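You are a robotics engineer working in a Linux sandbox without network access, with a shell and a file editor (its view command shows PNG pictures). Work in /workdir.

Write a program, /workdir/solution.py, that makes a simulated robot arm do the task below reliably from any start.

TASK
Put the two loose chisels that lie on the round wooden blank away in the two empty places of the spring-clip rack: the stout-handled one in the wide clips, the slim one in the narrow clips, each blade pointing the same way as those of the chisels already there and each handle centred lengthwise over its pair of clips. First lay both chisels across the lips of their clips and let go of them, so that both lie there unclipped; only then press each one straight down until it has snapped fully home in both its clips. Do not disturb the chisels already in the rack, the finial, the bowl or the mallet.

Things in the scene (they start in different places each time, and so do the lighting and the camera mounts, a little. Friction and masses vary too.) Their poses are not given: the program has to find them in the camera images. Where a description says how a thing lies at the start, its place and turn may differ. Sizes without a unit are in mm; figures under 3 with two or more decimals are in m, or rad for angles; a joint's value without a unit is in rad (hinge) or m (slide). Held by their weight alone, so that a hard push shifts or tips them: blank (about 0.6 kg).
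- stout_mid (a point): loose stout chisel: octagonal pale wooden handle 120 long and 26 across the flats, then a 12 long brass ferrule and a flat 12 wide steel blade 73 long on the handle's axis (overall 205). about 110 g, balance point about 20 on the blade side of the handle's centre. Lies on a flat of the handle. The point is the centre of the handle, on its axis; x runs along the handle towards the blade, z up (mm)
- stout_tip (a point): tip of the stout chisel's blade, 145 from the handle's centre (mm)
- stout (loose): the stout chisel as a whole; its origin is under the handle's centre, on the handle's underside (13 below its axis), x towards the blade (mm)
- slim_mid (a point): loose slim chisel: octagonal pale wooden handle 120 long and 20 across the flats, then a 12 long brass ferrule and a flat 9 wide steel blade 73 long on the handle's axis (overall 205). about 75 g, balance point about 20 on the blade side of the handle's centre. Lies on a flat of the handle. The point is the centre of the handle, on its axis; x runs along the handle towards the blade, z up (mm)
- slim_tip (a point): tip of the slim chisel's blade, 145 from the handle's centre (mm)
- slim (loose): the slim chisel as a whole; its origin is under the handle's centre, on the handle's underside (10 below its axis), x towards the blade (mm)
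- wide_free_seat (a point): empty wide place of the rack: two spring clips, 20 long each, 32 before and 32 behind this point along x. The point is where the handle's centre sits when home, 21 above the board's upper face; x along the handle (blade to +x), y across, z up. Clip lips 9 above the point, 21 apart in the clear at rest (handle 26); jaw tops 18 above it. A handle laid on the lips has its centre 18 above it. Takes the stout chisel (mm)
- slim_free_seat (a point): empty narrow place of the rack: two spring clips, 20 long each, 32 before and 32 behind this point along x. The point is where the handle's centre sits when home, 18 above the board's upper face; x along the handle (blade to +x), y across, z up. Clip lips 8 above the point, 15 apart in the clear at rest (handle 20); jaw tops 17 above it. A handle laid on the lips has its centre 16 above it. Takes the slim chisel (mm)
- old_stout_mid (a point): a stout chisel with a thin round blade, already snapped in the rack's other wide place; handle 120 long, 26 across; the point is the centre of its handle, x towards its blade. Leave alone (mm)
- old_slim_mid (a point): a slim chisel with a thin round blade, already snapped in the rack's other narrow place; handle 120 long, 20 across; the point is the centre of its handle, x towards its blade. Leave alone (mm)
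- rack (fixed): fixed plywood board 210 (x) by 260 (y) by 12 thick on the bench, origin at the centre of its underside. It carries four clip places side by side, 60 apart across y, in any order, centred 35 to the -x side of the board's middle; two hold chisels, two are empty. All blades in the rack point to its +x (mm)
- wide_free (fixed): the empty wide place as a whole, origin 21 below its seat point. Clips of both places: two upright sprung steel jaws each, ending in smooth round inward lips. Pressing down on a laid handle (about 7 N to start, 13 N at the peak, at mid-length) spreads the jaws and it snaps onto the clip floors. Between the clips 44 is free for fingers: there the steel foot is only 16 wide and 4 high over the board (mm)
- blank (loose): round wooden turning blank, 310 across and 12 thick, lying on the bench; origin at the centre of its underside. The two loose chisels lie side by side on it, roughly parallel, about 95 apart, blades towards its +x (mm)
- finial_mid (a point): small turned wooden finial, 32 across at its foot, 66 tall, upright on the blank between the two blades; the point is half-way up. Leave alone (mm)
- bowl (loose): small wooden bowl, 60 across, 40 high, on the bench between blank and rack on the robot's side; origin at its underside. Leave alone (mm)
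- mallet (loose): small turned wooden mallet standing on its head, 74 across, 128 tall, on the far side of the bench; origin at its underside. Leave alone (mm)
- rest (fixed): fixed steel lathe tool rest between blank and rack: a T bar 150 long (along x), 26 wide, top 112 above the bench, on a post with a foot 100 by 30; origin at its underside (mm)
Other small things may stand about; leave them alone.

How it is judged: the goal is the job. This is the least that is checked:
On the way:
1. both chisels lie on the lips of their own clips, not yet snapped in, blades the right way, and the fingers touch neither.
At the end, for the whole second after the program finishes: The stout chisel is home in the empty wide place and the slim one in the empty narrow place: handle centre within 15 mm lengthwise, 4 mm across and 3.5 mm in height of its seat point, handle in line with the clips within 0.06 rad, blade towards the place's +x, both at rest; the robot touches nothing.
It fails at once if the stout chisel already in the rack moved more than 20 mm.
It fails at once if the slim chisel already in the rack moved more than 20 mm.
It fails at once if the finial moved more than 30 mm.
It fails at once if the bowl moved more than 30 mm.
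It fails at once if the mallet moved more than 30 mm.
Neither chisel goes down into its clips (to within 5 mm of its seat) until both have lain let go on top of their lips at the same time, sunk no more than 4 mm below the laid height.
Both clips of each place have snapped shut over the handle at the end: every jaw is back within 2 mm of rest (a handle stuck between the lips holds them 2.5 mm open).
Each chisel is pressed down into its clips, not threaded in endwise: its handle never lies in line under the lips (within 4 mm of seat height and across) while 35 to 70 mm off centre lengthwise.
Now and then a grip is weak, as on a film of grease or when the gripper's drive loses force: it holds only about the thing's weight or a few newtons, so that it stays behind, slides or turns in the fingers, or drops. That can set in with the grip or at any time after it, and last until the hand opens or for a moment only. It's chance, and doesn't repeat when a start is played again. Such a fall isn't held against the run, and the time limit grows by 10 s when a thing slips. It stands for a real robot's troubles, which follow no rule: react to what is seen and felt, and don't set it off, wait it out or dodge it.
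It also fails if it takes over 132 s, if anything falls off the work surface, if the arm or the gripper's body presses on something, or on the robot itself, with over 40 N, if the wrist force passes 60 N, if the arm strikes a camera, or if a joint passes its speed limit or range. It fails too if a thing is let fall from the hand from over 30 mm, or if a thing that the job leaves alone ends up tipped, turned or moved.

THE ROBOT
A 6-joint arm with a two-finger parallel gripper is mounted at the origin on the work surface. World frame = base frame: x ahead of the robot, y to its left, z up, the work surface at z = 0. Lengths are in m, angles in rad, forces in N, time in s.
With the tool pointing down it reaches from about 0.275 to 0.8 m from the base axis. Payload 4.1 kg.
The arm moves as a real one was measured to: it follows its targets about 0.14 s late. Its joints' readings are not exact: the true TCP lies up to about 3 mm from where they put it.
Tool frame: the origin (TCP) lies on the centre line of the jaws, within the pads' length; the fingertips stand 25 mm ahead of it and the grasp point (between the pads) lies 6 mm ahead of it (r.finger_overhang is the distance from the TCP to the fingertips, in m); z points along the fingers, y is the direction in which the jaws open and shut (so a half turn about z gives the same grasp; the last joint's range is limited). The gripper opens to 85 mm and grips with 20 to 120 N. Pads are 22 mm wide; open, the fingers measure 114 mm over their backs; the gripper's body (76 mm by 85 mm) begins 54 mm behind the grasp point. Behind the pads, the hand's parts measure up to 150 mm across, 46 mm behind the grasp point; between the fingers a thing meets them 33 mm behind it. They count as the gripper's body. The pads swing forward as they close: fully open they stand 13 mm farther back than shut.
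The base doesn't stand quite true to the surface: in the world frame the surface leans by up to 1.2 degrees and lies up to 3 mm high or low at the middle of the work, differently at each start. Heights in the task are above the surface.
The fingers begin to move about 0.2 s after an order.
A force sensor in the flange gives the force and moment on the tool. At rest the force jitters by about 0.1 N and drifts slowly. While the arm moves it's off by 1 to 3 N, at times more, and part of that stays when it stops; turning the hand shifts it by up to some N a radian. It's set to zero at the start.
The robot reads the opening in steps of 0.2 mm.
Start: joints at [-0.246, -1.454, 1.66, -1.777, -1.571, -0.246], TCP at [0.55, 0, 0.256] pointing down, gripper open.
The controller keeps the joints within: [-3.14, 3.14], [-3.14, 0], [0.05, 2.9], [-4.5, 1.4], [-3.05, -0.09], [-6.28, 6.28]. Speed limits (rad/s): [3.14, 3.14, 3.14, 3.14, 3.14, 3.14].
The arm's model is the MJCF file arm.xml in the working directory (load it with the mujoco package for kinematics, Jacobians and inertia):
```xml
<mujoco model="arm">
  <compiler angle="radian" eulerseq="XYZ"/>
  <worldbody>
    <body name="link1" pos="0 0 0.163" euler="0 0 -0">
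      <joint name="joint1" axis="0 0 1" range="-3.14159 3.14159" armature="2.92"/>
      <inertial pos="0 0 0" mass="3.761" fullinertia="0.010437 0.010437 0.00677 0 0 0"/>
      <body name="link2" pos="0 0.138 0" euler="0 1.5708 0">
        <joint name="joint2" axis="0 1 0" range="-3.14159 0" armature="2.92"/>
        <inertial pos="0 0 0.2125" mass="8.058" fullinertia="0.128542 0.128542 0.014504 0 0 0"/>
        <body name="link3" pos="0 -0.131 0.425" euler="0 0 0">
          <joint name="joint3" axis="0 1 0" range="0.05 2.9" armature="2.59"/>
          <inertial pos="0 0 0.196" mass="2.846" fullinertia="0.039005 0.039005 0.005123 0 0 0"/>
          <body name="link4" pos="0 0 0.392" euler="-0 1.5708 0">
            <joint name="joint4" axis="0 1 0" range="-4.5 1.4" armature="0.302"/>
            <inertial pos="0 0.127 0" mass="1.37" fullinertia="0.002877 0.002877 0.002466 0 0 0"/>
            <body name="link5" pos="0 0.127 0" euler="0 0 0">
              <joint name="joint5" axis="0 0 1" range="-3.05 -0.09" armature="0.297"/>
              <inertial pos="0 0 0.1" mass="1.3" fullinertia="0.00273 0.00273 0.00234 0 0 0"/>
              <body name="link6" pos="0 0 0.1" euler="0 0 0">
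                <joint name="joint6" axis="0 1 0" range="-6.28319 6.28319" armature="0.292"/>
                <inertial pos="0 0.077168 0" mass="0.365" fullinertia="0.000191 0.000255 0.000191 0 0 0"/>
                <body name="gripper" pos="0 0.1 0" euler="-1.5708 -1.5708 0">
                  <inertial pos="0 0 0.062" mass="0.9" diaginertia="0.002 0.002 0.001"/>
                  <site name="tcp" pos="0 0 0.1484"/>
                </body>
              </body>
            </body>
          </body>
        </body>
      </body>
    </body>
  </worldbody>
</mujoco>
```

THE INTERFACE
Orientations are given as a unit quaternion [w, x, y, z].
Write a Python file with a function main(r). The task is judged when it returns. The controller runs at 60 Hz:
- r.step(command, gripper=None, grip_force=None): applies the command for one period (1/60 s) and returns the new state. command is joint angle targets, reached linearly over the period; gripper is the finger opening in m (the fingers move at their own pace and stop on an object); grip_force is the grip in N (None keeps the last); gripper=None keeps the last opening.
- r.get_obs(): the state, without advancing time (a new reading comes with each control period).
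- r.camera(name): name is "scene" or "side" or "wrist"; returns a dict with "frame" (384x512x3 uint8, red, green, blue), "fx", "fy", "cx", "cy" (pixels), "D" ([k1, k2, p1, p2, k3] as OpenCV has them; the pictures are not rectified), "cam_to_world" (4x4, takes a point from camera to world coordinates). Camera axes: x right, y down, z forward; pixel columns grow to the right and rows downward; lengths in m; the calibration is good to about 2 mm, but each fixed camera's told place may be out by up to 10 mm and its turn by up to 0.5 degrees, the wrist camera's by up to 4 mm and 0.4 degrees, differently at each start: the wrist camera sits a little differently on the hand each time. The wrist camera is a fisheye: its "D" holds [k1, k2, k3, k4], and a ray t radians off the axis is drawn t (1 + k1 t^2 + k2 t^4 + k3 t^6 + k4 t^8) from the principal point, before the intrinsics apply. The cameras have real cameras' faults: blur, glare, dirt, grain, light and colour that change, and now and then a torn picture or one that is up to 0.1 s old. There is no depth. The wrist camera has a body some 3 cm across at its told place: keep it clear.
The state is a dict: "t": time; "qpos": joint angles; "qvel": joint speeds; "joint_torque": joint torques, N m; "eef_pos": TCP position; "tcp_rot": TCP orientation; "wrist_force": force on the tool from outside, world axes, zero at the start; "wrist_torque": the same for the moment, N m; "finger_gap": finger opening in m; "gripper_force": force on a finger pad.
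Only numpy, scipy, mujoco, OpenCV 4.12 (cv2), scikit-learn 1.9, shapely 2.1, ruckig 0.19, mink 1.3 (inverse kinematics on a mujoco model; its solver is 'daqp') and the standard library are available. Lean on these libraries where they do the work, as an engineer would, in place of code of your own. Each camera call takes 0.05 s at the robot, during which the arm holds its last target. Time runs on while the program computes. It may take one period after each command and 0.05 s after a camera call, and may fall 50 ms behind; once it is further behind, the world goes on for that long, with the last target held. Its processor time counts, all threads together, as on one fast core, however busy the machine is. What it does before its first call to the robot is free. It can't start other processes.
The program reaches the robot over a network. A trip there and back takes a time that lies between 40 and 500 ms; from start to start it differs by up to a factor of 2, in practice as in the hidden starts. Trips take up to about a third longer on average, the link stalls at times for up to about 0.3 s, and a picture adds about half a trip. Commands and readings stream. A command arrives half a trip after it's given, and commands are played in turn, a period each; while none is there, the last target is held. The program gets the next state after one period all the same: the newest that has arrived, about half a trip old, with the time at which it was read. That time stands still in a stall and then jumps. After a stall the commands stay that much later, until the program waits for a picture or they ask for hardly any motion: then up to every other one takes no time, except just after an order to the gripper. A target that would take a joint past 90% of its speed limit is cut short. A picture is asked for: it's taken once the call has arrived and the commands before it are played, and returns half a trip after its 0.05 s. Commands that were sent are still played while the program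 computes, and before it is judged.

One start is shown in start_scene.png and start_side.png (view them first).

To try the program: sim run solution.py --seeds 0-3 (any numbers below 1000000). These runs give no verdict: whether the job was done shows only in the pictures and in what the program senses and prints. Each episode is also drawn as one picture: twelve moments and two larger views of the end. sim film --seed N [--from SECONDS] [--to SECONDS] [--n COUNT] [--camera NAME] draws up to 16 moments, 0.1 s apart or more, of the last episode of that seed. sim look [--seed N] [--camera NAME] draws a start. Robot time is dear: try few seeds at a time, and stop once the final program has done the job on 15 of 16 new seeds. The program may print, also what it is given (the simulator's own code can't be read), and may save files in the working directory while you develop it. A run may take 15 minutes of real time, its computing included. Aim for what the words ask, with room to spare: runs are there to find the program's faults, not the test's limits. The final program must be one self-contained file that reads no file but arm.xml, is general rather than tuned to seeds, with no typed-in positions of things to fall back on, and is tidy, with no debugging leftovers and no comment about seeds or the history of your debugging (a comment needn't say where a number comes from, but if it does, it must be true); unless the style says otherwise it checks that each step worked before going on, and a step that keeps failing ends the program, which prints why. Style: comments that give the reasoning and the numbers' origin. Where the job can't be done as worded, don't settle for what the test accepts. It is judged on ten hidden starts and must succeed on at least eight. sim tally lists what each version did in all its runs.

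```bash
cd /workdir; ls -la; sim --help; nproc; python -V
```

View /workdir/start_scene.png

View /workdir/start_side.png

```text
total 632
drwxr-xr-x  3 agent agent   4096 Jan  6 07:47 .
drwxr-xr-x 23 root  root    4096 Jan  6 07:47 ..
-rw-r--r--  1 agent agent   1908 Jan  1  1970 arm.xml
drwxr-xr-x  2 agent agent   4096 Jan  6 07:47 pics
-rw-r--r--  1 agent agent 299396 Jan  1  1970 start_scene.png
-rw-r--r--  1 agent agent 326676 Jan  1  1970 start_side.png
usage: sim [-h] {run,look,film,tally} ...

positional arguments:
  {run,look,film,tally}

options:
  -h, --help            show this help message and exit
4
Python 3.13.15
```

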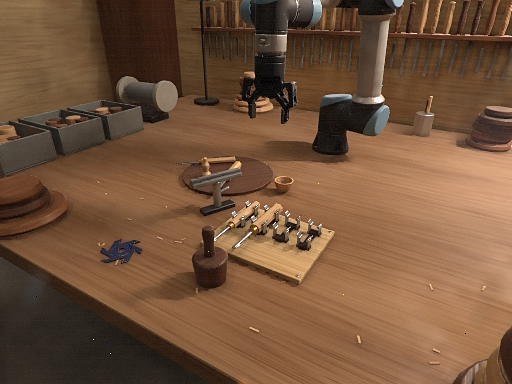

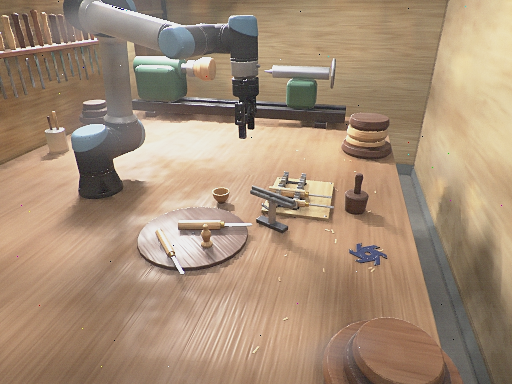

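```bash
cd /workdir; for c in run look film tally; do sim $c --help; done; ls pics; sim look --seed 1; sim look --seed 1 --camera wrist; sim tally
```

```text
usage: sim run [-h] [--seeds SEEDS] [--film] program

positional arguments:
  program

options:
  -h, --help     show this help message and exit
  --seeds SEEDS
  --film
usage: sim look [-h] [--seed SEED] [--camera CAMERA]

options:
  -h, --help       show this help message and exit
  --seed SEED
  --camera CAMERA
usage: sim film [-h] [--seed SEED] [--from START] [--to STOP] [--n N]
                [--camera CAMERA]

options:
  -h, --help       show this help message and exit
  --seed SEED
  --from START
  --to STOP
  --n N
  --camera CAMERA
usage: sim tally [-h] [program]

positional arguments:
  program

options:
  -h, --help  show this help message and exit
picture: /workdir/pics/look_1.png
picture: /workdir/pics/look_2.png
no runs yet
```

View /workdir/pics/look_1.png

View /workdir/pics/look_2.png

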